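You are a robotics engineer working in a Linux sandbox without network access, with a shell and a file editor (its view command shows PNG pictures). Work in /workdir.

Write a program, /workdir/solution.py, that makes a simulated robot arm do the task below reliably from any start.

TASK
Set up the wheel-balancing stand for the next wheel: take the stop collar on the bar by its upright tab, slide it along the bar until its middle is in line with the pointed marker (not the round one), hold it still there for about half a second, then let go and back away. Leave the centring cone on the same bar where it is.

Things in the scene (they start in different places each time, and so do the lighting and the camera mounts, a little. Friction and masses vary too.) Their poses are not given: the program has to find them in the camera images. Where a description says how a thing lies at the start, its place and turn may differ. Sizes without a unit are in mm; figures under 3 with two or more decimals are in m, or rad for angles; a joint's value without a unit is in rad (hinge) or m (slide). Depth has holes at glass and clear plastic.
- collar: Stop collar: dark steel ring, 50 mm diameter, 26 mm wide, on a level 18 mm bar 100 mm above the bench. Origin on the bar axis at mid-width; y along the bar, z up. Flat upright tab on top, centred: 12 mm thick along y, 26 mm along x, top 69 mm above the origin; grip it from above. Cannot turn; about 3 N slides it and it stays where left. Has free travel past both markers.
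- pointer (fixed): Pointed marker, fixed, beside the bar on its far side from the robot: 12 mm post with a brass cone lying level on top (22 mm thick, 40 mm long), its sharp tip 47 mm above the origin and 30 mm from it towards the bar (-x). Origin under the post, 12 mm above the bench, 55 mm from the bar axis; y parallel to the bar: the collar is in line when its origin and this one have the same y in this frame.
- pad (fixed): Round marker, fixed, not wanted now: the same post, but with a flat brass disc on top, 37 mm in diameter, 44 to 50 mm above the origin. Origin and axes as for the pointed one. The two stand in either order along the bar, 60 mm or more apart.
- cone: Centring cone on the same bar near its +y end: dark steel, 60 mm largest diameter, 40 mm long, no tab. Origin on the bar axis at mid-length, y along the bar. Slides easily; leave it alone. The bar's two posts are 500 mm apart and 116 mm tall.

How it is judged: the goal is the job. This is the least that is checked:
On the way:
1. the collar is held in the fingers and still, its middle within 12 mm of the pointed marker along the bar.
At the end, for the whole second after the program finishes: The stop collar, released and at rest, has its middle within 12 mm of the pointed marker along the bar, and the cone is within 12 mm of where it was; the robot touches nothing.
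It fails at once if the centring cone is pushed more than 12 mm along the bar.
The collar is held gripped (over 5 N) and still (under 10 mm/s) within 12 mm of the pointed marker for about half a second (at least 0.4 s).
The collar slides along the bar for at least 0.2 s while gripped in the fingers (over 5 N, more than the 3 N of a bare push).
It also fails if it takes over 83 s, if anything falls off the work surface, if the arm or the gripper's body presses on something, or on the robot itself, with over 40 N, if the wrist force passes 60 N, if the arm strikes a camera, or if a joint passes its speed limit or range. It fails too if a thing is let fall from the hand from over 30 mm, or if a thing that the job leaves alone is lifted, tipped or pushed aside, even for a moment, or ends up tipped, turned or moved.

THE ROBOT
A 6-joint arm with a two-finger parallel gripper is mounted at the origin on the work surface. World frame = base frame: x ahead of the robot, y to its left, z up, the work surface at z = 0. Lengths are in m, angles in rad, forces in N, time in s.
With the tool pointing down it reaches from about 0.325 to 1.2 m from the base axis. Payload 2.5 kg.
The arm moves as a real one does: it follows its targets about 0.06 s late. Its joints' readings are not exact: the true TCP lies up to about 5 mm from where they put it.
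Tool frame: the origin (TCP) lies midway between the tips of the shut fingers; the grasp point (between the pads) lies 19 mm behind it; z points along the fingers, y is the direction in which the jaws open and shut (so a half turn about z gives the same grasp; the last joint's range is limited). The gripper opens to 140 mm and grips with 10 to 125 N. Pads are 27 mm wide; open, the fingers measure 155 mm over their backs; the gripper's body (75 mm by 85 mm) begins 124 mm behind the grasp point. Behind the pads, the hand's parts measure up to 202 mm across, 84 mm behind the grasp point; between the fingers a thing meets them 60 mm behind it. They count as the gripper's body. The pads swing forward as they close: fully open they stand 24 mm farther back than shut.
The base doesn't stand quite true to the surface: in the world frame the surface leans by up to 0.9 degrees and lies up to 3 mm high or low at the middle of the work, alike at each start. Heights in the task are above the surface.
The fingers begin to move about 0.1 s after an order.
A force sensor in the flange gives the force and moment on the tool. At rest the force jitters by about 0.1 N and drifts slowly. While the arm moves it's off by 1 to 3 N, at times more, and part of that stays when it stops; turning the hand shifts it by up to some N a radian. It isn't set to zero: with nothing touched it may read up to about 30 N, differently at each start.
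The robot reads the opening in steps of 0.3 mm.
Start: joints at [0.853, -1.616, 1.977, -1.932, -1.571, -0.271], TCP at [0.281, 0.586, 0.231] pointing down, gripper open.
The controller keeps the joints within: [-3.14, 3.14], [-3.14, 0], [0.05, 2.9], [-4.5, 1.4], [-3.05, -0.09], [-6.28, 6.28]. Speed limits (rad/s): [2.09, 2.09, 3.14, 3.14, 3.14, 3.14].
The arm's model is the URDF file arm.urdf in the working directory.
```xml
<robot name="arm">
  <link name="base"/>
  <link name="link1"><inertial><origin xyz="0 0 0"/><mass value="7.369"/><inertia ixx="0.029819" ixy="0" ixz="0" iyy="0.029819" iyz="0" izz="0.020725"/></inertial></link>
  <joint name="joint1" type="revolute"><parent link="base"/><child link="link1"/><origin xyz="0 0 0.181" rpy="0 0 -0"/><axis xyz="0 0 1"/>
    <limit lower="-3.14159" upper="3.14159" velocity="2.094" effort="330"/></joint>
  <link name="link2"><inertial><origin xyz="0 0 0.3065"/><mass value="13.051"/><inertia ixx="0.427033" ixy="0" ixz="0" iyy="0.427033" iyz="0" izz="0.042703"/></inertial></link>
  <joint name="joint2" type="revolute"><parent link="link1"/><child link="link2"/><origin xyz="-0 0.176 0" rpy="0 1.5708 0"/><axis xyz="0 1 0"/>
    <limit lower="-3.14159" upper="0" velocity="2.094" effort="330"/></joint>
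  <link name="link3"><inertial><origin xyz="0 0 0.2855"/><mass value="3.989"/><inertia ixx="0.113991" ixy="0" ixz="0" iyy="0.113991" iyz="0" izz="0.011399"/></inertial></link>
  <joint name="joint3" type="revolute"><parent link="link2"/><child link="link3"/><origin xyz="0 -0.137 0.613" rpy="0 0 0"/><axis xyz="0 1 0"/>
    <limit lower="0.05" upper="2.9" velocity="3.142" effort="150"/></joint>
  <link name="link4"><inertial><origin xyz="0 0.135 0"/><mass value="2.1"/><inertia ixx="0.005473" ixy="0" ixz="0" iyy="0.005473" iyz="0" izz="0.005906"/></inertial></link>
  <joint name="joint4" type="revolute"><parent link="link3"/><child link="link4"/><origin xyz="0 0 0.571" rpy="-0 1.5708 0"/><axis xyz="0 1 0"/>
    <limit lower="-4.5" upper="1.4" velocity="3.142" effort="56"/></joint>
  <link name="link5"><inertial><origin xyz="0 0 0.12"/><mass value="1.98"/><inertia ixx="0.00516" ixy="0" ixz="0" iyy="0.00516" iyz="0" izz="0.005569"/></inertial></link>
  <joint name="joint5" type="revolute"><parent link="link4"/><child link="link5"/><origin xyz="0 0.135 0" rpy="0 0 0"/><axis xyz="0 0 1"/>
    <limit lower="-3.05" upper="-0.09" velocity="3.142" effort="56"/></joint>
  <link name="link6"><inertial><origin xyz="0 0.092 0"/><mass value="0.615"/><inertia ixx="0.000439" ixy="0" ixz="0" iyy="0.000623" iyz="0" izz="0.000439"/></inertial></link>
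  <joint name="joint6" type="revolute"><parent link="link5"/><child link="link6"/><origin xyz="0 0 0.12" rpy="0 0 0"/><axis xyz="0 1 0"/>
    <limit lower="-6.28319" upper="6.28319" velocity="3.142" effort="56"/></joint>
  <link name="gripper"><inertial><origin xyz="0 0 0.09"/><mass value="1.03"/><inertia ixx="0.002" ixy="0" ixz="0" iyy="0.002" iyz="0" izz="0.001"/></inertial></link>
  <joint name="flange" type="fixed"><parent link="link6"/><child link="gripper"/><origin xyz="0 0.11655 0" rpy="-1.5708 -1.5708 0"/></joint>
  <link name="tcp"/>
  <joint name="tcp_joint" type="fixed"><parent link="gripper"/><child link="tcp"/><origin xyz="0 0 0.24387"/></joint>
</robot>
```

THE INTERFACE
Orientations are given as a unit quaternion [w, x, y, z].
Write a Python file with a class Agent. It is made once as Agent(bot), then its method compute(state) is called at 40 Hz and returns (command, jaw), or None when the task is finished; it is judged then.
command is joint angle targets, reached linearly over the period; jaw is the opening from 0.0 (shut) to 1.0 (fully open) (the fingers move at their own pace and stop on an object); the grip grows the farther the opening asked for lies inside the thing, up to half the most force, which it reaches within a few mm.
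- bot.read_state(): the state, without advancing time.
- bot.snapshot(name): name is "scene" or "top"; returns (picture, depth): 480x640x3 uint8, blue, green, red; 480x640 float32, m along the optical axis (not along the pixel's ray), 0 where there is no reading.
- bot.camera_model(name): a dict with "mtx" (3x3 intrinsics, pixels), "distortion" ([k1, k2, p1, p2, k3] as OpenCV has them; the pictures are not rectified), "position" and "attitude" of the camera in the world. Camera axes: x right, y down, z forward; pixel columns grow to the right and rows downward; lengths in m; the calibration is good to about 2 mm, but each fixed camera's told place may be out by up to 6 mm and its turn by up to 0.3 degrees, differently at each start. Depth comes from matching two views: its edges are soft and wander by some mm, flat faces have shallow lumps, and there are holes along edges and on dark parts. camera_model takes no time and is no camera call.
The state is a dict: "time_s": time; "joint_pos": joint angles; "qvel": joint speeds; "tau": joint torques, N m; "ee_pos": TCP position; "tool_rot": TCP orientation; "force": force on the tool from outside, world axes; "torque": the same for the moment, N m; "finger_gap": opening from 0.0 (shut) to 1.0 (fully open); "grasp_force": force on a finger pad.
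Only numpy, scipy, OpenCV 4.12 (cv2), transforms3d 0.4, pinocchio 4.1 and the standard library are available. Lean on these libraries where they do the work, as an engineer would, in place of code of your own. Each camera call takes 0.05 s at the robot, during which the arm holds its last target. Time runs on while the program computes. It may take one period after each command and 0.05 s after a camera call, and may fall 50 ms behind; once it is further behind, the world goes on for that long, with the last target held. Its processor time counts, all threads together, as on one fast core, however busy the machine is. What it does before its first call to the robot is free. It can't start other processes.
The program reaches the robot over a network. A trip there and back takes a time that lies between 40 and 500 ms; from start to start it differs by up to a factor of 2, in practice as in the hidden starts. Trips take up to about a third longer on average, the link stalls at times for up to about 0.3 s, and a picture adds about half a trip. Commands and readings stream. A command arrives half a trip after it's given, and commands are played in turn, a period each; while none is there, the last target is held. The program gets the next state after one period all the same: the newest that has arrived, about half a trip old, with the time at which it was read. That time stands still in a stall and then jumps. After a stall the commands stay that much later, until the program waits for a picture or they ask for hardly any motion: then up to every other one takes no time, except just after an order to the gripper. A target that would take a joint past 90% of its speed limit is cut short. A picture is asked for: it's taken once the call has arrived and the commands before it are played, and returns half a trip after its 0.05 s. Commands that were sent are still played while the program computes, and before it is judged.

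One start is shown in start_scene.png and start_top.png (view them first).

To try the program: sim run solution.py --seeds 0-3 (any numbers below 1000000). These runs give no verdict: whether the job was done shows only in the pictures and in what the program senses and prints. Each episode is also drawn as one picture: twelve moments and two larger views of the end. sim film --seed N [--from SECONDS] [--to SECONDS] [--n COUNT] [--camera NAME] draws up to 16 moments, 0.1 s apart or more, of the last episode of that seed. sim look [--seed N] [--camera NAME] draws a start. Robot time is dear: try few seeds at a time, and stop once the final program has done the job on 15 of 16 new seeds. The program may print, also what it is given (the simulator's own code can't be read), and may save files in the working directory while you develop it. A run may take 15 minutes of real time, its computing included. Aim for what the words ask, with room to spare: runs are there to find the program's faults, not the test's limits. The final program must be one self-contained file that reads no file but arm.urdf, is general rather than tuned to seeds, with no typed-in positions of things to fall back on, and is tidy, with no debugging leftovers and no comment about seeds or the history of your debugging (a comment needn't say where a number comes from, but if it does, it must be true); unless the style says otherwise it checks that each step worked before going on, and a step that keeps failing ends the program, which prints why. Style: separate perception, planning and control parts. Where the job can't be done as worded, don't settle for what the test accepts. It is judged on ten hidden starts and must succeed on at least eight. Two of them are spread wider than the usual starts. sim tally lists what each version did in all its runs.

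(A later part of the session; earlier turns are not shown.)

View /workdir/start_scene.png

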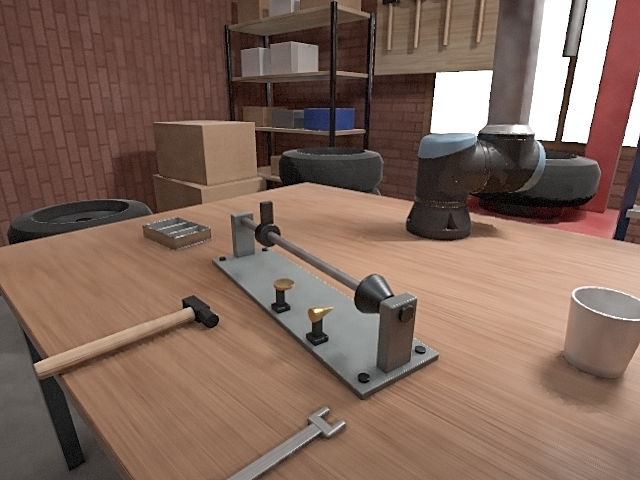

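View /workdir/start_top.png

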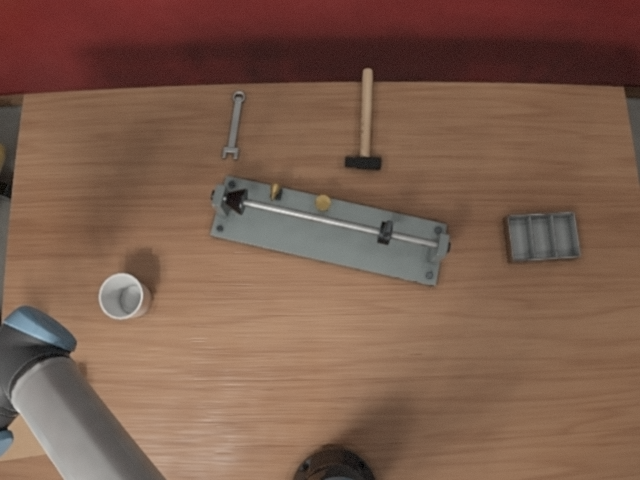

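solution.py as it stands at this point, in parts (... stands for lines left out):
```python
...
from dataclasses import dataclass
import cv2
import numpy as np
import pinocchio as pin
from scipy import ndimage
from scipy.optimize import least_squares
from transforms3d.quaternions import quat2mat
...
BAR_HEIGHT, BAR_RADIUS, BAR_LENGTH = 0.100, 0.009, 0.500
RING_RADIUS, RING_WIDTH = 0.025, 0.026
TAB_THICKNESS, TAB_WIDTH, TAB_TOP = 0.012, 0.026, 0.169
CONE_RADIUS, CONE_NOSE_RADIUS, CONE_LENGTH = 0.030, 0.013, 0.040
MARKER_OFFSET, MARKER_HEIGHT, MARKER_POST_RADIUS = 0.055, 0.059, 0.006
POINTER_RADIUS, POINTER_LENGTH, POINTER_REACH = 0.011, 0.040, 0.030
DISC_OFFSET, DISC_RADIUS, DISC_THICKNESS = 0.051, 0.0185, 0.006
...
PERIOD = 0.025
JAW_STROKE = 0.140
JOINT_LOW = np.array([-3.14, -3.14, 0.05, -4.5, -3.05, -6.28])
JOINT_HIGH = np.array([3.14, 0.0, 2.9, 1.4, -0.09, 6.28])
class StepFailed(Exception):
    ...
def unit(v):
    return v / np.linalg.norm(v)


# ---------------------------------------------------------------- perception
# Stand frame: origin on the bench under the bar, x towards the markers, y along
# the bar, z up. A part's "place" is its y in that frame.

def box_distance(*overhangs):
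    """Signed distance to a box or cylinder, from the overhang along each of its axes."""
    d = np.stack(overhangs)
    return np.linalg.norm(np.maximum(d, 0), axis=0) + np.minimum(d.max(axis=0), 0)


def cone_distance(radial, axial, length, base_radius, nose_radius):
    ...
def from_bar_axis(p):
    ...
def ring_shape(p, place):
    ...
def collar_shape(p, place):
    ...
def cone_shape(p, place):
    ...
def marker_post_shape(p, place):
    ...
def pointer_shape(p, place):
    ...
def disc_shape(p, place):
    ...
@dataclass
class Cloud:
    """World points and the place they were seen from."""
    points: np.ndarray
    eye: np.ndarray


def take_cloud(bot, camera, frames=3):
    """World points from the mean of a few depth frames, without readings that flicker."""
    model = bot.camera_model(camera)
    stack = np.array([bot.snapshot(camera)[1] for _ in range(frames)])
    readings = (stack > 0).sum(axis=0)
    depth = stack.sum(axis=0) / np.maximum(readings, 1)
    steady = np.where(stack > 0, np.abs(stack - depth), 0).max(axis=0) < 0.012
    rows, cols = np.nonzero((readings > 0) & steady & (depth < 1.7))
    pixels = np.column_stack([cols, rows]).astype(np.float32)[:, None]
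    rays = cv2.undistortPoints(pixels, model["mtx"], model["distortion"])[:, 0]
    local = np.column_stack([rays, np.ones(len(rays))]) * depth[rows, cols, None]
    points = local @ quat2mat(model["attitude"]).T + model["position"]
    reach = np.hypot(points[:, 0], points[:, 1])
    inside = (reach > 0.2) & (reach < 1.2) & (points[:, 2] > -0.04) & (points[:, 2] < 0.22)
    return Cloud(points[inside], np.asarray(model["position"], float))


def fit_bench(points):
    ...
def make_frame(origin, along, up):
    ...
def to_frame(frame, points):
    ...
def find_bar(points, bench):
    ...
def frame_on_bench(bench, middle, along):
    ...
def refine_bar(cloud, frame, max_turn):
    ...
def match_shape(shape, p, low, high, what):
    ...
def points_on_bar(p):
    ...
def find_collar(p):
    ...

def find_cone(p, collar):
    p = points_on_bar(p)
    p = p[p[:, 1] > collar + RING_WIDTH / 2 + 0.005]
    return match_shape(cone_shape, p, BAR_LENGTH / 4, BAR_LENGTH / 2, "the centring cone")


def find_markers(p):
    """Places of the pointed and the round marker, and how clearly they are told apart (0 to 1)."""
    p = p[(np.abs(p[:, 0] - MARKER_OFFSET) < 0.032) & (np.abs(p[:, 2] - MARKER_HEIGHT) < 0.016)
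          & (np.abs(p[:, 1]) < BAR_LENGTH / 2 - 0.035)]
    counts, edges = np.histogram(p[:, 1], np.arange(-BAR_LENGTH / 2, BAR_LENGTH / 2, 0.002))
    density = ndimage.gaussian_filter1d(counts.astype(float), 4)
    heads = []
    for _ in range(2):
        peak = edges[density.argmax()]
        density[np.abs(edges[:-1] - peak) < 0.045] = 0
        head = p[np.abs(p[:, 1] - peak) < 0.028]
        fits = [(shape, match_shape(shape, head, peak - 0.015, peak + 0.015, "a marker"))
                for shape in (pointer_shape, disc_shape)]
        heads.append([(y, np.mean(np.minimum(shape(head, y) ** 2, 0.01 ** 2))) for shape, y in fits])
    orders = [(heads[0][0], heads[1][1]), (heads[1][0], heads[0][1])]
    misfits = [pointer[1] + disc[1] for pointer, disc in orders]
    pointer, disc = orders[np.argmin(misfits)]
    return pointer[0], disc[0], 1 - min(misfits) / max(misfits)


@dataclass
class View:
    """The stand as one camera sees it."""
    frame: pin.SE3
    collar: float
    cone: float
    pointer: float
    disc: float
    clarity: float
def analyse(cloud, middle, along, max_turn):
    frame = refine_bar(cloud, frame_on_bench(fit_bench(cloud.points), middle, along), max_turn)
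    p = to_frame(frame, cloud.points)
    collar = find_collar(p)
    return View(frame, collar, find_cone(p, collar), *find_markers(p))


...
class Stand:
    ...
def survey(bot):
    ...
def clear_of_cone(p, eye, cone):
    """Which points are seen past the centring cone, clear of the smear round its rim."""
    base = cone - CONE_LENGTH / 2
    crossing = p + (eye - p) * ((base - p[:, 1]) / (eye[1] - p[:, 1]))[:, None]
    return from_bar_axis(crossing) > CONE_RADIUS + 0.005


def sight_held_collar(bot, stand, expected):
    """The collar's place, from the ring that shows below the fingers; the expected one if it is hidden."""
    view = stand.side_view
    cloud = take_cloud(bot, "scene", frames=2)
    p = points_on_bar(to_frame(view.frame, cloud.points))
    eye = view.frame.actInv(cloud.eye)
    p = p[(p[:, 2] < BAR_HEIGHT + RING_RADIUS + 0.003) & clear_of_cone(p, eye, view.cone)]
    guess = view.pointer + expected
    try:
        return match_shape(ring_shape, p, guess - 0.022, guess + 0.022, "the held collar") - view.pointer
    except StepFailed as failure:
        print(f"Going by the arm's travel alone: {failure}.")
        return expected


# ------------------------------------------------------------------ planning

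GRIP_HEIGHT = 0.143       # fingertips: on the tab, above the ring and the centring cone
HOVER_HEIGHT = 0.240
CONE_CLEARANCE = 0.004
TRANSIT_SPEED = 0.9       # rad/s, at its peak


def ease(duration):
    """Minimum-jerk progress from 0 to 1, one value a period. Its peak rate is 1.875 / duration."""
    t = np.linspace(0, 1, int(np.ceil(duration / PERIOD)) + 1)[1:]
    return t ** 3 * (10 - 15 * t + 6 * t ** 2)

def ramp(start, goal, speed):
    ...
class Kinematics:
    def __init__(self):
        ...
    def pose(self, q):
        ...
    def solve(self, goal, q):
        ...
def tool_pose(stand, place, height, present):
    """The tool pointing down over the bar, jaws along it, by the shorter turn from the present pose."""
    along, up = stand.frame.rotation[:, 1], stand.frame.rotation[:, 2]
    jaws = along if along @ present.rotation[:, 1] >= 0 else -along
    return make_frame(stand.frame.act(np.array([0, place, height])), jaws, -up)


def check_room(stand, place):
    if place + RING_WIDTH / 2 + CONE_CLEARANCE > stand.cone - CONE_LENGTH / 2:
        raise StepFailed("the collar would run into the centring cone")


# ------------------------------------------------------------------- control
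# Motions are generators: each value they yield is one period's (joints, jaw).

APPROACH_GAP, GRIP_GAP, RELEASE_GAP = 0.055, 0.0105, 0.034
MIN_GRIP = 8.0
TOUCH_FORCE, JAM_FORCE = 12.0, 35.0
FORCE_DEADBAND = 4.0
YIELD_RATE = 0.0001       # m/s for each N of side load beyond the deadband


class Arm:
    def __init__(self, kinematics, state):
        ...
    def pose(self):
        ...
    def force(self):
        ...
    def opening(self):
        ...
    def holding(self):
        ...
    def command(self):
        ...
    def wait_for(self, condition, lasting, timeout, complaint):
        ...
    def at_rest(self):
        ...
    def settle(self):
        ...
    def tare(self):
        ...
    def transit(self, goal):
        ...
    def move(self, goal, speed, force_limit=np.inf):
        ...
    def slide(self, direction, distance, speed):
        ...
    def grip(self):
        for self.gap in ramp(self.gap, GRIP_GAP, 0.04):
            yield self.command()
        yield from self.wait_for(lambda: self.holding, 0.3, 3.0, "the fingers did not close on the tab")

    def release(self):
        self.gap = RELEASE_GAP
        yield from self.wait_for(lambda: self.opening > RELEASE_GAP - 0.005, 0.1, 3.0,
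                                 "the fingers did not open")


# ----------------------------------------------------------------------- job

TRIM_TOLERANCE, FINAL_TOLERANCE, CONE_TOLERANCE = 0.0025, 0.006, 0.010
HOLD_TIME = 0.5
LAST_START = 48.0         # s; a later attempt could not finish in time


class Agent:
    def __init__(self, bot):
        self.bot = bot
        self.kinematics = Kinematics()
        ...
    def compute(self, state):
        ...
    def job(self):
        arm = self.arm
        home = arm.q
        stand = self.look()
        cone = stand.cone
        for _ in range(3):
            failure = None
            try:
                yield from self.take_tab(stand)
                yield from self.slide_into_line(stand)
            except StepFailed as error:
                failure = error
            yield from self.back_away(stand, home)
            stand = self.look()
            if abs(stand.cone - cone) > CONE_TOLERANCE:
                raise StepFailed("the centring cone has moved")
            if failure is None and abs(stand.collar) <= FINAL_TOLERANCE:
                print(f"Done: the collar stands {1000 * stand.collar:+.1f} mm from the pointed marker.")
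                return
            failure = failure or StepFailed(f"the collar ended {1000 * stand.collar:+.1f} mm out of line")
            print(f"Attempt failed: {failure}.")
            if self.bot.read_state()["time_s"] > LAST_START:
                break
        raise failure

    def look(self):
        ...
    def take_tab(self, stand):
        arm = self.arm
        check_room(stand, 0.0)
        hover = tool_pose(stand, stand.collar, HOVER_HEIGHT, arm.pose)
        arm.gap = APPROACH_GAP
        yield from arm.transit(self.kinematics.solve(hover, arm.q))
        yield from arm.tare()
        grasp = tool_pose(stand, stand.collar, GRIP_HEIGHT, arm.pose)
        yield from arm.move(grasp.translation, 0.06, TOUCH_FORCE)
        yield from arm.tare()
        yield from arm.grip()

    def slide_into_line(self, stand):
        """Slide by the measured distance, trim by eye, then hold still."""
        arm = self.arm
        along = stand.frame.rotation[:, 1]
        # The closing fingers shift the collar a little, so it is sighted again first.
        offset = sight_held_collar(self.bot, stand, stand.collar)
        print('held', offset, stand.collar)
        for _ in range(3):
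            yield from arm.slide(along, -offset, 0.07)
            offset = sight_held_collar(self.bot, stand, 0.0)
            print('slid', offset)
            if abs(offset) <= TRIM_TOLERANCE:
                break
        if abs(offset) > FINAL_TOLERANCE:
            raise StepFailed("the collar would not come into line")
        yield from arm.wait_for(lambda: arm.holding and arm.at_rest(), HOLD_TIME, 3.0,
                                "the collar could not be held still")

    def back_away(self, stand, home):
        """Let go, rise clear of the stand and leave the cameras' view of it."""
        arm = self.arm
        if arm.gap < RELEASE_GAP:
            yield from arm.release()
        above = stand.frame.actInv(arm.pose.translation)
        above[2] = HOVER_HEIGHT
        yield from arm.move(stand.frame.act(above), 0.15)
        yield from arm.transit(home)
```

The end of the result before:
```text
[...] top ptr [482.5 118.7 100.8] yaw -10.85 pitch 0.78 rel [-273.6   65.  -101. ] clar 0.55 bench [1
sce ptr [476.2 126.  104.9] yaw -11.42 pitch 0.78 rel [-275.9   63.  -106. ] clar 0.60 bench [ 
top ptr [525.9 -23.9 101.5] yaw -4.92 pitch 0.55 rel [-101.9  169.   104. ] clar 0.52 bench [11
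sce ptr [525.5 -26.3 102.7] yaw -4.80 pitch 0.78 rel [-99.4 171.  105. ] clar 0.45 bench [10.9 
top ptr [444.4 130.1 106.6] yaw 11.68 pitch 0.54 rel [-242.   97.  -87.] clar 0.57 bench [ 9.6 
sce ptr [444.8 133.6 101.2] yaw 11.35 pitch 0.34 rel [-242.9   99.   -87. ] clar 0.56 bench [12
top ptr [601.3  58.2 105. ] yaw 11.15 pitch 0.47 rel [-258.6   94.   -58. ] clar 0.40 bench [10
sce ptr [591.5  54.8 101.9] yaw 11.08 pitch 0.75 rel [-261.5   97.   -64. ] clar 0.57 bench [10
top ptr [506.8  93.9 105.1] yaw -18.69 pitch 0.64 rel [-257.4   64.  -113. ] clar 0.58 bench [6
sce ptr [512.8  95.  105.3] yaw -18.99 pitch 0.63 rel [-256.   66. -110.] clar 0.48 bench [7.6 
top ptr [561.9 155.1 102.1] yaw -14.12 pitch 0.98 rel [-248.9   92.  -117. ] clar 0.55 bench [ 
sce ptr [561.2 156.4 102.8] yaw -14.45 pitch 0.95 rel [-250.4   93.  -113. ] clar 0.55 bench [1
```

```bash
cd /workdir; rm logs/*; cat > chk.py <<'E'
import pickle,glob,sys,numpy as np,cv2
from solution import *
class B:
    def __init__(s,d,pics): s.d=d;s.p=list(pics)
    def camera_model(s,n): return s.d['m'][n]
    def snapshot(s,n): k,r=s.p.pop(0);assert k==n;return r
def rect(im,m,F,xs,ys,z):
    X,Y=np.meshgrid(xs,ys,indexing='ij');W=np.stack([X,Y,X*0+z],-1).reshape(-1,3)@F.rotation.T+F.translation
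    uv=cv2.projectPoints((W-m['position'])@quat2mat(m['attitude']),np.zeros(3),np.zeros(3),m['mtx'],m['distortion'])[0].reshape(*X.shape,2).astype(np.float32)
    return cv2.remap(im,uv[...,0],uv[...,1],cv2.INTER_CUBIC)
T=[]
for f in sorted(glob.glob('logs/*'))[int(sys.argv[1]) if sys.argv[1:] else 0:]:
    d=pickle.load(open(f,'rb'));m=d['m']['top'];c=take_cloud(B(d,d['pics'][-6:]),'top');v=analyse(c,*find_bar(c.points,fit_bench(c.points)),.06)
    im=np.mean([p[1][0] for p in d['pics'][-6:-3]],0).astype(np.uint8);im0=np.mean([p[1][0] for p in d['pics'][:3]],0).astype(np.uint8)
    ys=v.pointer+np.arange(-.04,.0401,.00025)
    a=rect(im,m,v.frame,np.arange(.08,.035,-.00025),ys,.059);b=rect(im,m,v.frame,np.arange(.035,-.035,-.00025),ys,.1)
    w=np.clip(a[...,2].astype(float)-a[...,0]-25,0,30)[60:120,100:221].sum(0);py=(w*ys[100:221]).sum()/w.sum()
    g=b[200:228].astype(float).mean((0,2));w=np.clip((np.median(np.r_[g[:60],g[-60:]])*.75-g),0,8)[70:251];cy=(w*ys[70:251]).sum()/w.sum()
    yc=v.cone+np.arange(-.015,.03,.00025);g0,g1=[rect(i,m,v.frame,np.arange(.035,-.035,-.001),v.cone+np.arange(-.022,.03,.0005),.1).mean(2).astype(np.float32) for i in(im0,im)]
    r=cv2.matchTemplate(g1,g0[:,12:-12],cv2.TM_CCOEFF_NORMED)[0];sh=(r.argmax()-12)*.5
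    L=d['log'];G=np.array([s['grasp_force'] for s,_,_ in L]);h=G>5;t=np.array([s['time_s'] for s,_,_ in L]);P=np.array([s['ee_pos'] for s,_,_ in L])
    last=np.nonzero(h)[0][-1];still=t[last]-t[np.nonzero(np.linalg.norm(P[:last]-P[last],axis=1)>.001)[0][-1]]
    print(f[5:],'colour offset %+.1f mm, cone shift %+.1f, grip %.1f-%.1f, maxF %.1f, still %.1f s, cone gap %.0f'%(1e3*(cy-py),sh,np.percentile(G[h],5),G.max(),max(np.linalg.norm(x[2]) for x in L),still,1e3*(v.cone-v.pointer)))
    t=np.vstack([a,b]);t[:,160]=(0,255,0);T.append(t)
while len(T)%4:T.append(T[0]*0)
cv2.imwrite('z.png',np.vstack([np.hstack(T[i:i+4]) for i in range(0,len(T),4)]))
E
sim run dev.py --seeds 20-23; python3 chk.py
```

View /workdir/z.png

```text
seed 20: ran (31.66 s, 0.15 s of it while the program computed)
  peaks (forces smoothed over 0.04 s; joint_speed as a share of its limit): {'wrist_N': 5.15, 'joint_speed': 0.41}
  printed:
    held -0.1423827664006629 -0.14438276640066294
    slid -0.00099999999999998
    Done: the collar stands +0.3 mm from the pointed marker.
    logs/1799217453_5687.pkl
seed 21: ran (31.12 s, 0.18 s of it while the program computed)
  peaks (forces smoothed over 0.04 s; joint_speed as a share of its limit): {'wrist_N': 10.53, 'joint_speed': 0.42}
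  printed:
    held -0.1275249680458873 -0.1315249680458873
    slid -0.0019999999999999983
    Done: the collar stands -0.1 mm from the pointed marker.
    logs/1799217452_5689.pkl
seed 22: ran (31.61 s, 0.1 s of it while the program computed)
  peaks (forces smoothed over 0.04 s; joint_speed as a share of its limit): {'wrist_N': 8.62, 'joint_speed': 0.4}
  printed:
    held -0.1932785894909107 -0.1992785894909107
    slid -0.00099999999999998
    Done: the collar stands -1.8 mm from the pointed marker.
    logs/1799217454_5690.pkl
seed 23: ran (31.75 s, 0.14 s of it while the program computed)
  peaks (forces smoothed over 0.04 s; joint_speed as a share of its limit): {'wrist_N': 9.44, 'joint_speed': 0.41}
  printed:
    held -0.16150221766566208 -0.1625022176656621
    slid -0.001999999999999981
    Done: the collar stands -0.9 mm from the pointed marker.
    logs/1799217453_5693.pkl
seed 20 drawn, picture: /workdir/pics/film_17_20.png
seed 21 drawn, picture: /workdir/pics/film_17_21.png
seed 22 drawn, picture: /workdir/pics/film_17_22.png
seed 23 drawn, picture: /workdir/pics/film_17_23.png
4 run
1799217452_5689.pkl colour offset -0.2 mm, cone shift +0.0, grip 17.2-17.9, maxF 11.2, still 2.5 s, cone gap 184
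1799217453_5687.pkl colour offset +0.0 mm, cone shift +0.0, grip 18.7-19.3, maxF 5.9, still 2.4 s, cone gap 199
1799217453_5693.pkl colour offset -1.4 mm, cone shift +0.0, grip 19.9-20.4, maxF 9.7, still 2.3 s, cone gap 163
1799217454_5690.pkl colour offset -2.0 mm, cone shift +0.0, grip 18.5-19.0, maxF 14.6, still 2.2 s, cone gap 167
```

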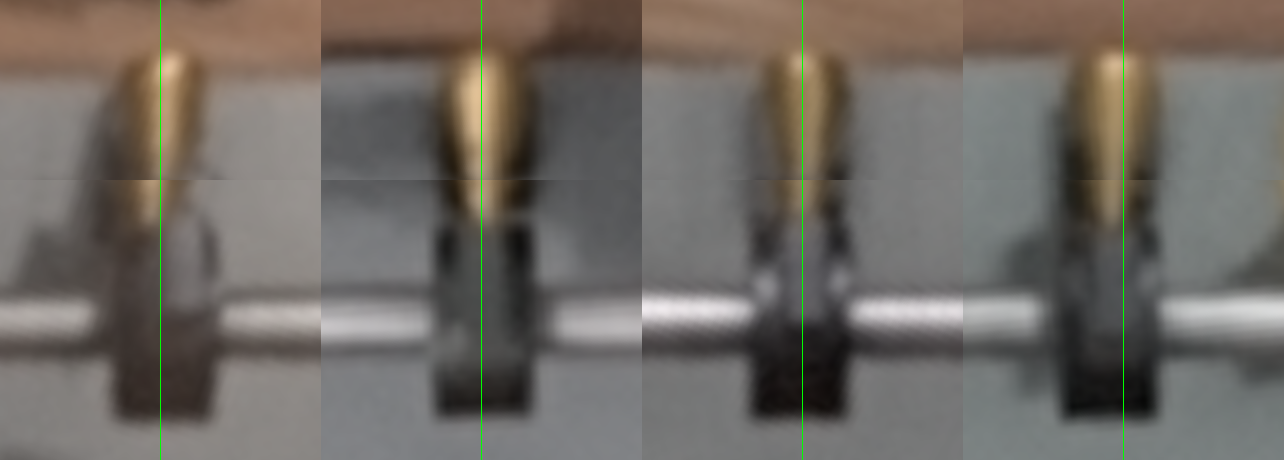

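```bash
cd /workdir; python3 - <<'E'
s=open('p_rest.py').read()
a=s.index('        """Slide by the measured'); b=s.index('        yield from arm.wait_for(lambda: arm.holding and')
s=s[:a]+'''        """Slide the collar to the pointed marker and hold it still there."""
        arm = self.arm
        # The closing fingers shift the collar a little, so it is sighted again first.
        place = sight_held_collar(self.bot, stand)
        yield from arm.slide(stand.frame.rotation[:, 1], -place, SLIDE_SPEED)
'''+s[b:]
s=s.replace("TRIM_TOLERANCE, FINAL_TOLERANCE, CONE_TOLERANCE = 0.0025, 0.006, 0.010","LINE_TOLERANCE, CONE_TOLERANCE = 0.006, 0.010\nDESCENT_SPEED, SLIDE_SPEED, RISE_SPEED = 0.06, 0.07, 0.15").replace("FINAL_TOLERANCE","LINE_TOLERANCE")
s=s.replace("grasp.translation, 0.06,","grasp.translation, DESCENT_SPEED,").replace("act(above), 0.15)","act(above), RISE_SPEED)")
s=s.replace("LAST_START = 48.0         # s; a later attempt could not finish in time","ATTEMPTS = 3\nLAST_START = 45.0         # s; a later attempt might not finish in time").replace("for _ in range(3):\n            failure","for _ in range(ATTEMPTS):\n            failure")
s=s.replace("        check_room(stand, 0.0)\n","").replace("        cone = stand.cone\n","        check_room(stand)\n        cone = stand.cone\n")
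s=s.replace("def check_room(stand, place):\n    if place + RING","def check_room(stand):\n    if RING")
s=s.replace('''        arm = self.arm
        home = arm.q
''','''        home = self.arm.q
''')
s=s.replace("MIN_GRIP = 8.0\n","CLOSING_SPEED = 0.04\nMIN_GRIP = 8.0\n").replace("GRIP_GAP, 0.04)","GRIP_GAP, CLOSING_SPEED)")
s=s.replace("TRANSIT_SPEED = 0.9       # rad/s, at its peak\n","").replace("CLOSING_SPEED = 0.04\n","CLOSING_SPEED = 0.04\nTRANSIT_SPEED = 0.9       # rad/s, at its peak\n")
open('p_rest.py','w').write(s)
s=open('p_perc.py').read()
s=s.replace("def sight_held_collar(bot, stand, expected):","def sight_held_collar(bot, stand):").replace("view.pointer + expected","view.pointer + stand.collar").replace("return expected","return stand.collar").replace("the expected one if it is hidden","the surveyed one if that is hidden").replace("Going by the arm's travel alone","Going by the survey alone")
s=s.replace('cloud = take_cloud(bot, "scene", frames=2)','cloud = take_cloud(bot, "scene")').replace("camera, frames=3)","camera)").replace("range(frames)","range(FRAMES)").replace("def box_distance","FRAMES = 3\n\n\ndef box_distance",1)
s=s.replace("    disc: float\n","").replace("Places of the pointed and the round marker, and how clearly they are told apart (0 to 1).","The pointed marker's place, and how clearly it is told from the round one (0 to 1).").replace("    pointer, disc = orders[np.argmin(misfits)]\n    return pointer[0], disc[0], 1","    (place, _), _ = orders[np.argmin(misfits)]\n    return place, 1").replace("find_markers","find_pointer")
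open('p_perc.py','w').write(s)
E
cat p_head.py p_perc.py p_rest.py > solution.py; cat solution.py logtail.py > dev.py; ls data; cat solution.py
```

```text
0_901.pkl
10_3402.pkl
11_3401.pkl
1_903.pkl
2_1440.pkl
3_1439.pkl
4_1437.pkl
5_1438.pkl
6_2422.pkl
7_2419.pkl
8_2425.pkl
9_2599.pkl
"""Slide the stop collar of a wheel-balancing stand into line with the pointed marker.

Perception fits the known shapes of the stand's parts to the depth of both cameras.
Planning turns places along the bar into tool poses and joint paths.
Control streams those paths and watches the wrist force and the grip.
Agent runs the steps of the job and checks each one before going on.
"""
from dataclasses import dataclass

import cv2
import numpy as np
import pinocchio as pin
from scipy import ndimage
from scipy.optimize import least_squares
from transforms3d.quaternions import quat2mat

# The stand, in m. Heights are above the bench.
BAR_HEIGHT, BAR_RADIUS, BAR_LENGTH = 0.100, 0.009, 0.500
RING_RADIUS, RING_WIDTH = 0.025, 0.026
TAB_THICKNESS, TAB_WIDTH, TAB_TOP = 0.012, 0.026, 0.169
CONE_RADIUS, CONE_NOSE_RADIUS, CONE_LENGTH = 0.030, 0.013, 0.040
MARKER_OFFSET, MARKER_HEIGHT, MARKER_POST_RADIUS = 0.055, 0.059, 0.006
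POINTER_RADIUS, POINTER_LENGTH, POINTER_REACH = 0.011, 0.040, 0.030
DISC_OFFSET, DISC_RADIUS, DISC_THICKNESS = 0.051, 0.0185, 0.006

# The robot.
PERIOD = 0.025
JAW_STROKE = 0.140
JOINT_LOW = np.array([-3.14, -3.14, 0.05, -4.5, -3.05, -6.28])
JOINT_HIGH = np.array([3.14, 0.0, 2.9, 1.4, -0.09, 6.28])


class StepFailed(Exception):
    """A step of the job did not work; the message says why."""


def unit(v):
    return v / np.linalg.norm(v)


# ---------------------------------------------------------------- perception
# Stand frame: origin on the bench under the bar, x towards the markers, y along
# the bar, z up. A part's "place" is its y in that frame.

FRAMES = 3


def box_distance(*overhangs):
    """Signed distance to a box or cylinder, from the overhang along each of its axes."""
    d = np.stack(overhangs)
    return np.linalg.norm(np.maximum(d, 0), axis=0) + np.minimum(d.max(axis=0), 0)


def cone_distance(radial, axial, length, base_radius, nose_radius):
    """Approximate signed distance to a cone whose base lies at axial = 0."""
    slope = (nose_radius - base_radius) / length
    side = (radial - base_radius - slope * axial) / np.hypot(1, slope)
    return np.maximum(side, np.abs(axial - length / 2) - length / 2)


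def from_bar_axis(p):
    return np.hypot(p[:, 0], p[:, 2] - BAR_HEIGHT)


def ring_shape(p, place):
    return box_distance(from_bar_axis(p) - RING_RADIUS, np.abs(p[:, 1] - place) - RING_WIDTH / 2)


def collar_shape(p, place):
    tab = box_distance(np.abs(p[:, 0]) - TAB_WIDTH / 2,
                       np.abs(p[:, 1] - place) - TAB_THICKNESS / 2,
                       np.abs(p[:, 2] - (TAB_TOP + BAR_HEIGHT) / 2) - (TAB_TOP - BAR_HEIGHT) / 2)
    return np.minimum(ring_shape(p, place), tab)


def cone_shape(p, place):
    return cone_distance(from_bar_axis(p), p[:, 1] - place + CONE_LENGTH / 2,
                         CONE_LENGTH, CONE_RADIUS, CONE_NOSE_RADIUS)


def marker_post_shape(p, place):
    radial = np.hypot(p[:, 0] - MARKER_OFFSET, p[:, 1] - place)
    return box_distance(radial - MARKER_POST_RADIUS, p[:, 2] - MARKER_HEIGHT)


def pointer_shape(p, place):
    radial = np.hypot(p[:, 1] - place, p[:, 2] - MARKER_HEIGHT)
    axial = MARKER_OFFSET - POINTER_REACH + POINTER_LENGTH - p[:, 0]
    head = cone_distance(radial, axial, POINTER_LENGTH, POINTER_RADIUS, 0.0)
    return np.minimum(head, marker_post_shape(p, place))


def disc_shape(p, place):
    radial = np.hypot(p[:, 0] - DISC_OFFSET, p[:, 1] - place)
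    head = box_distance(radial - DISC_RADIUS, np.abs(p[:, 2] - MARKER_HEIGHT) - DISC_THICKNESS / 2)
    return np.minimum(head, marker_post_shape(p, place))


@dataclass
class Cloud:
    """World points and the place they were seen from."""
    points: np.ndarray
    eye: np.ndarray


def take_cloud(bot, camera):
    """World points from the mean of a few depth frames, without readings that flicker."""
    model = bot.camera_model(camera)
    stack = np.array([bot.snapshot(camera)[1] for _ in range(FRAMES)])
    readings = (stack > 0).sum(axis=0)
    depth = stack.sum(axis=0) / np.maximum(readings, 1)
    steady = np.where(stack > 0, np.abs(stack - depth), 0).max(axis=0) < 0.012
    rows, cols = np.nonzero((readings > 0) & steady & (depth < 1.7))
    pixels = np.column_stack([cols, rows]).astype(np.float32)[:, None]
    rays = cv2.undistortPoints(pixels, model["mtx"], model["distortion"])[:, 0]
    local = np.column_stack([rays, np.ones(len(rays))]) * depth[rows, cols, None]
    points = local @ quat2mat(model["attitude"]).T + model["position"]
    reach = np.hypot(points[:, 0], points[:, 1])
    inside = (reach > 0.2) & (reach < 1.2) & (points[:, 2] > -0.04) & (points[:, 2] < 0.22)
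    return Cloud(points[inside], np.asarray(model["position"], float))


def fit_bench(points):
    """Coefficients (a, b, c) of the bench plane z = a x + b y + c."""
    low = points[np.abs(points[:, 2]) < 0.04][::10]
    if len(low) < 500:
        raise StepFailed("the bench is not in view")
    design = np.column_stack([low[:, :2], np.ones(len(low))])
    keep = np.ones(len(low), bool)
    for band in (0.015, 0.008, 0.005, 0.005, 0.005):
        plane = np.linalg.lstsq(design[keep], low[keep, 2], rcond=None)[0]
        keep = np.abs(design @ plane - low[:, 2]) < band
    return plane


def make_frame(origin, along, up):
    y = unit(along)
    x = unit(np.cross(y, up))
    return pin.SE3(np.column_stack([x, y, np.cross(x, y)]), np.asarray(origin, float))


def to_frame(frame, points):
    return (points - frame.translation) @ frame.rotation


def find_bar(points, bench):
    """Middle and direction, in plan, of the longest straight run of points at the bar's height."""
    height = points[:, 2] - points[:, :2] @ bench[:2] - bench[2]
    level = points[np.abs(height - BAR_HEIGHT) < 0.017, :2]
    cell, band = 0.004, 0.012
    cells = np.unique(np.round(level / cell), axis=0) * cell
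    if len(cells) < 100:
        raise StepFailed("nothing stands at the height of the bar")
    lines = cv2.HoughLinesPointSet(cells.astype(np.float32)[:, None], 1, 50,
                                   -1.5, 1.5, band, 0, np.pi, np.radians(0.5))
    if lines is None:
        raise StepFailed("the bar was not found")
    _, rho, theta = lines[0, 0]
    across = np.array([np.cos(theta), np.sin(theta)])
    near = cells[np.abs(cells @ across - rho - band / 2) < 1.5 * band]
    across *= np.sign(np.median(near @ across))
    along = np.array([-across[1], across[0]])
    counts, edges = np.histogram(near @ along, np.arange(-1.2, 1.2, cell))
    cover = np.convolve(counts > 0, np.ones(round((BAR_LENGTH + 0.03) / cell)), "same")
    if cover.max() * cell < 0.8 * BAR_LENGTH:
        raise StepFailed("nothing at the height of the bar is long enough to be it")
    place = np.median(edges[:-1][cover == cover.max()])
    return across * np.median(near @ across) + along * place, along


def frame_on_bench(bench, middle, along):
    return make_frame([*middle, middle @ bench[:2] + bench[2]],
                      np.array([*along, along @ bench[:2]]), np.array([*-bench[:2], 1.0]))


def refine_bar(cloud, frame, max_turn):
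    """Shift and turn the frame on the bench until its y axis lies under the bar's axis."""
    p = to_frame(frame, cloud.points)
    p = p[(np.abs(p[:, 0]) < 0.04) & (np.abs(p[:, 1]) < 0.44 * BAR_LENGTH)]
    slices = np.round(p[:, 1] / 0.01)
    covered = np.unique(slices[p[:, 2] > BAR_HEIGHT + BAR_RADIUS + 0.009])
    bare = ~np.isin(slices, covered[:, None] + [-1, 0, 1])
    p = p[bare & (np.abs(p[:, 2] - BAR_HEIGHT) < BAR_RADIUS + 0.004)]
    if len(p) < 100:
        raise StepFailed("too little of the bar is in view")
    # The near half of a cylinder lies on average pi/4 of its radius in front of the axis.
    towards_eye = unit(frame.actInv(cloud.eye)[[0, 2]] - [0, BAR_HEIGHT])
    x = p[:, 0] - towards_eye[0] * BAR_RADIUS * np.pi / 4
    shift, turn = least_squares(lambda v: x - v[0] - v[1] * p[:, 1], [np.median(x), 0.0],
                                bounds=([-0.05, -max_turn], [0.05, max_turn]),
                                loss="cauchy", f_scale=0.008).x
    return frame * pin.SE3(pin.rpy.rpyToMatrix(0, 0, -turn), np.array([shift, 0, 0]))


def match_shape(shape, p, low, high, what):
    """The place between low and high at which most points lie on the shape."""
    places = np.arange(low, high, 0.001)
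    p = p[(p[:, 1] > low - 0.03) & (p[:, 1] < high + 0.03)]
    support = np.array([np.exp(-(shape(p, y) / 0.004) ** 2).sum() for y in places])
    if support.max() < 12:
        raise StepFailed(f"{what} was not found")
    return places[support.argmax()]


def points_on_bar(p):
    """Points of things that ride on the bar, without the bar itself."""
    return p[(from_bar_axis(p) > BAR_RADIUS + 0.005) & (np.abs(p[:, 0]) < 0.035)
             & (p[:, 2] > BAR_HEIGHT - 0.03) & (np.abs(p[:, 1]) < BAR_LENGTH / 2 - 0.012)]


def find_collar(p):
    p = points_on_bar(p)
    tab = p[(p[:, 2] > TAB_TOP - 0.028) & (p[:, 2] < TAB_TOP + 0.012)]
    if len(tab) < 8:
        raise StepFailed("the collar's tab was not found")
    guess = np.median(tab[:, 1])
    return match_shape(collar_shape, p, guess - 0.02, guess + 0.02, "the collar")


def find_cone(p, collar):
    p = points_on_bar(p)
    p = p[p[:, 1] > collar + RING_WIDTH / 2 + 0.005]
    return match_shape(cone_shape, p, BAR_LENGTH / 4, BAR_LENGTH / 2, "the centring cone")


def find_pointer(p):
    """The pointed marker's place, and how clearly it is told from the round one (0 to 1)."""
    p = p[(np.abs(p[:, 0] - MARKER_OFFSET) < 0.032) & (np.abs(p[:, 2] - MARKER_HEIGHT) < 0.016)
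          & (np.abs(p[:, 1]) < BAR_LENGTH / 2 - 0.035)]
    counts, edges = np.histogram(p[:, 1], np.arange(-BAR_LENGTH / 2, BAR_LENGTH / 2, 0.002))
    density = ndimage.gaussian_filter1d(counts.astype(float), 4)
    heads = []
    for _ in range(2):
        peak = edges[density.argmax()]
        density[np.abs(edges[:-1] - peak) < 0.045] = 0
        head = p[np.abs(p[:, 1] - peak) < 0.028]
        fits = [(shape, match_shape(shape, head, peak - 0.015, peak + 0.015, "a marker"))
                for shape in (pointer_shape, disc_shape)]
        heads.append([(y, np.mean(np.minimum(shape(head, y) ** 2, 0.01 ** 2))) for shape, y in fits])
    orders = [(heads[0][0], heads[1][1]), (heads[1][0], heads[0][1])]
    misfits = [pointer[1] + disc[1] for pointer, disc in orders]
    (place, _), _ = orders[np.argmin(misfits)]
    return place, 1 - min(misfits) / max(misfits)


@dataclass
class View:
    """The stand as one camera sees it."""
    frame: pin.SE3
    collar: float
    cone: float
    pointer: float
    clarity: float


def analyse(cloud, middle, along, max_turn):
    frame = refine_bar(cloud, frame_on_bench(fit_bench(cloud.points), middle, along), max_turn)
    p = to_frame(frame, cloud.points)
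    collar = find_collar(p)
    return View(frame, collar, find_cone(p, collar), *find_pointer(p))


@dataclass
class Stand:
    """Both views merged. The frame's origin is in line with the pointed marker."""
    frame: pin.SE3
    collar: float
    cone: float
    side_view: View


def survey(bot):
    """Measure the stand with both cameras; they have to tell the same story."""
    above, beside = take_cloud(bot, "top"), take_cloud(bot, "scene")
    top = analyse(above, *find_bar(above.points, fit_bench(above.points)), max_turn=0.06)
    # The side camera may see the bar nearly end-on, so it starts from the top camera's line.
    side = analyse(beside, top.frame.translation[:2], unit(top.frame.rotation[:2, 1]), max_turn=0.01)
    if max(top.clarity, side.clarity) < 0.2:
        raise StepFailed("the two markers cannot be told apart")
    origins = np.array([v.frame.act(np.array([0, v.pointer, 0])) for v in (top, side)])
    collars = [v.collar - v.pointer for v in (top, side)]
    if np.linalg.norm(origins[0] - origins[1]) > 0.04 or np.ptp(collars) > 0.012:
        raise StepFailed("the two cameras disagree about the stand")
    axes = (top.frame.rotation + side.frame.rotation) / 2
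    frame = make_frame(origins.mean(axis=0), axes[:, 1], axes[:, 2])
    return Stand(frame, np.mean(collars), top.cone - top.pointer, side)


def clear_of_cone(p, eye, cone):
    """Which points are seen past the centring cone, clear of the smear round its rim."""
    base = cone - CONE_LENGTH / 2
    crossing = p + (eye - p) * ((base - p[:, 1]) / (eye[1] - p[:, 1]))[:, None]
    return from_bar_axis(crossing) > CONE_RADIUS + 0.005


def sight_held_collar(bot, stand):
    """The collar's place, from the ring that shows below the fingers; the surveyed one if that is hidden."""
    view = stand.side_view
    cloud = take_cloud(bot, "scene")
    p = points_on_bar(to_frame(view.frame, cloud.points))
    eye = view.frame.actInv(cloud.eye)
    p = p[(p[:, 2] < BAR_HEIGHT + RING_RADIUS + 0.003) & clear_of_cone(p, eye, view.cone)]
    guess = view.pointer + stand.collar
    try:
        return match_shape(ring_shape, p, guess - 0.022, guess + 0.022, "the held collar") - view.pointer
    except StepFailed as failure:
        print(f"Going by the survey alone: {failure}.")
        return stand.collar


# ------------------------------------------------------------------ planning

GRIP_HEIGHT = 0.143       # fingertips: on the tab, above the ring and the centring cone
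HOVER_HEIGHT = 0.240
CONE_CLEARANCE = 0.004


def ease(duration):
    """Minimum-jerk progress from 0 to 1, one value a period. Its peak rate is 1.875 / duration."""
    t = np.linspace(0, 1, int(np.ceil(duration / PERIOD)) + 1)[1:]
    return t ** 3 * (10 - 15 * t + 6 * t ** 2)


def ramp(start, goal, speed):
    """A smooth run of points from start to goal that keeps under the given speed."""
    duration = max(0.5, 1.875 * np.linalg.norm(goal - start) / speed)
    return [start + s * (goal - start) for s in ease(duration)]


class Kinematics:
    def __init__(self):
        self.model = pin.buildModelFromUrdf("arm.urdf")
        self.data = self.model.createData()
        self.tcp = self.model.getFrameId("tcp")

    def pose(self, q):
        pin.framesForwardKinematics(self.model, self.data, q)
        return self.data.oMf[self.tcp].copy()

    def solve(self, goal, q):
        """Joint angles near q that put the tool at the goal pose."""
        for _ in range(100):
            error = pin.log6(self.pose(q).actInv(goal)).vector
            if np.linalg.norm(error) < 1e-6 and np.all((q > JOINT_LOW) & (q < JOINT_HIGH)):
                return q
            jacobian = pin.computeFrameJacobian(self.model, self.data, q, self.tcp)
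            step = np.linalg.lstsq(jacobian, error, rcond=1e-4)[0]
            q = q + step / max(1.0, np.abs(step).max() / 0.2)
        raise StepFailed(f"the arm cannot reach {np.round(goal.translation, 3)}")


def tool_pose(stand, place, height, present):
    """The tool pointing down over the bar, jaws along it, by the shorter turn from the present pose."""
    along, up = stand.frame.rotation[:, 1], stand.frame.rotation[:, 2]
    jaws = along if along @ present.rotation[:, 1] >= 0 else -along
    return make_frame(stand.frame.act(np.array([0, place, height])), jaws, -up)


def check_room(stand):
    if RING_WIDTH / 2 + CONE_CLEARANCE > stand.cone - CONE_LENGTH / 2:
        raise StepFailed("the collar would run into the centring cone")


# ------------------------------------------------------------------- control
# Motions are generators: each value they yield is one period's (joints, jaw).

APPROACH_GAP, GRIP_GAP, RELEASE_GAP = 0.055, 0.0105, 0.034
CLOSING_SPEED = 0.04
TRANSIT_SPEED = 0.9       # rad/s, at its peak
MIN_GRIP = 8.0
TOUCH_FORCE, JAM_FORCE = 12.0, 35.0
FORCE_DEADBAND = 4.0
YIELD_RATE = 0.0001       # m/s for each N of side load beyond the deadband


class Arm:
    def __init__(self, kinematics, state):
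        self.kinematics = kinematics
        self.state = state
        self.q = np.array(state["joint_pos"])
        self.gap = state["finger_gap"] * JAW_STROKE
        self.force_zero = np.array(state["force"])

    @property
    def pose(self):
        return self.kinematics.pose(self.q)

    @property
    def force(self):
        return self.state["force"] - self.force_zero

    @property
    def opening(self):
        return self.state["finger_gap"] * JAW_STROKE

    @property
    def holding(self):
        return self.state["grasp_force"] > MIN_GRIP and abs(self.opening - TAB_THICKNESS) < 0.005

    def command(self):
        return self.q, float(np.clip(self.gap / JAW_STROKE, 0, 1))

    def wait_for(self, condition, lasting, timeout, complaint):
        """Keep still until the readings have met the condition for a while."""
        since = None
        for _ in range(int((timeout + lasting) / PERIOD)):
            yield self.command()
            if not condition():
                since = None
            elif since is None:
                since = self.state["time_s"]
            elif self.state["time_s"] - since >= lasting:
                return
        raise StepFailed(complaint)

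    def at_rest(self):
        return (np.abs(self.state["joint_pos"] - self.q).max() < 0.004
                and np.abs(self.state["qvel"]).max() < 0.02)

    def settle(self):
        yield from self.wait_for(self.at_rest, 0.15, 4.0, "the arm did not come to rest")

    def tare(self):
        samples = []
        for _ in range(8):
            yield self.command()
            samples.append(self.state["force"])
        self.force_zero = np.mean(samples, axis=0)

    def transit(self, goal):
        for self.q in ramp(self.q, goal, TRANSIT_SPEED):
            yield self.command()
        yield from self.settle()

    def move(self, goal, speed, force_limit=np.inf):
        """A straight line to the goal position, given up if the hand meets something."""
        pose = self.pose
        for point in ramp(pose.translation.copy(), goal, speed):
            if np.linalg.norm(self.force) > force_limit:
                raise StepFailed("the hand met something on its way")
            self.q = self.kinematics.solve(pin.SE3(pose.rotation, point), self.q)
            yield self.command()
        yield from self.settle()

    def slide(self, direction, distance, speed):
        """Carry the gripped collar along the bar, giving way to loads across it."""
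        pose = self.pose
        give = np.zeros(3)
        for point in ramp(pose.translation.copy(), pose.translation + distance * direction, speed):
            force = self.force
            if np.linalg.norm(force) > JAM_FORCE:
                raise StepFailed("the collar jammed on the bar")
            if self.state["grasp_force"] < MIN_GRIP / 2:
                raise StepFailed("the grip on the tab was lost")
            side = force - direction * (force @ direction)
            load = np.linalg.norm(side)
            if load > FORCE_DEADBAND:
                give += side * (1 - FORCE_DEADBAND / load) * YIELD_RATE * PERIOD
            self.q = self.kinematics.solve(pin.SE3(pose.rotation, point + give), self.q)
            yield self.command()
        yield from self.settle()

    def grip(self):
        for self.gap in ramp(self.gap, GRIP_GAP, CLOSING_SPEED):
            yield self.command()
        yield from self.wait_for(lambda: self.holding, 0.3, 3.0, "the fingers did not close on the tab")

    def release(self):
        self.gap = RELEASE_GAP
        yield from self.wait_for(lambda: self.opening > RELEASE_GAP - 0.005, 0.1, 3.0,
                                 "the fingers did not open")


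# ----------------------------------------------------------------------- job

LINE_TOLERANCE, CONE_TOLERANCE = 0.006, 0.010
DESCENT_SPEED, SLIDE_SPEED, RISE_SPEED = 0.06, 0.07, 0.15
HOLD_TIME = 0.5
ATTEMPTS = 3
LAST_START = 45.0         # s; a later attempt might not finish in time


class Agent:
    def __init__(self, bot):
        self.bot = bot
        self.kinematics = Kinematics()
        self.arm = None
        self.steps = self.job()

    def compute(self, state):
        if self.arm is None:
            self.arm = Arm(self.kinematics, state)
        self.arm.state = state
        try:
            return next(self.steps, None)
        except StepFailed as failure:
            print(f"Stopped: {failure}.")
            return None

    def job(self):
        home = self.arm.q
        stand = self.look()
        check_room(stand)
        cone = stand.cone
        for _ in range(ATTEMPTS):
            failure = None
            try:
                yield from self.take_tab(stand)
                yield from self.slide_into_line(stand)
            except StepFailed as error:
                failure = error
            yield from self.back_away(stand, home)
            stand = self.look()
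            if abs(stand.cone - cone) > CONE_TOLERANCE:
                raise StepFailed("the centring cone has moved")
            if failure is None and abs(stand.collar) <= LINE_TOLERANCE:
                print(f"Done: the collar stands {1000 * stand.collar:+.1f} mm from the pointed marker.")
                return
            failure = failure or StepFailed(f"the collar ended {1000 * stand.collar:+.1f} mm out of line")
            print(f"Attempt failed: {failure}.")
            if self.bot.read_state()["time_s"] > LAST_START:
                break
        raise failure

    def look(self):
        for tries_left in (2, 1, 0):
            try:
                return survey(self.bot)
            except StepFailed:
                if not tries_left:
                    raise

    def take_tab(self, stand):
        arm = self.arm
        hover = tool_pose(stand, stand.collar, HOVER_HEIGHT, arm.pose)
        arm.gap = APPROACH_GAP
        yield from arm.transit(self.kinematics.solve(hover, arm.q))
        yield from arm.tare()
        grasp = tool_pose(stand, stand.collar, GRIP_HEIGHT, arm.pose)
        yield from arm.move(grasp.translation, DESCENT_SPEED, TOUCH_FORCE)
        yield from arm.tare()
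        yield from arm.grip()

    def slide_into_line(self, stand):
        """Slide the collar to the pointed marker and hold it still there."""
        arm = self.arm
        # The closing fingers shift the collar a little, so it is sighted again first.
        place = sight_held_collar(self.bot, stand)
        yield from arm.slide(stand.frame.rotation[:, 1], -place, SLIDE_SPEED)
        yield from arm.wait_for(lambda: arm.holding and arm.at_rest(), HOLD_TIME, 3.0,
                                "the collar could not be held still")

    def back_away(self, stand, home):
        """Let go, rise clear of the stand and leave the cameras' view of it."""
        arm = self.arm
        if arm.gap < RELEASE_GAP:
            yield from arm.release()
        above = stand.frame.actInv(arm.pose.translation)
        above[2] = HOVER_HEIGHT
        yield from arm.move(stand.frame.act(above), RISE_SPEED)
        yield from arm.transit(home)
```

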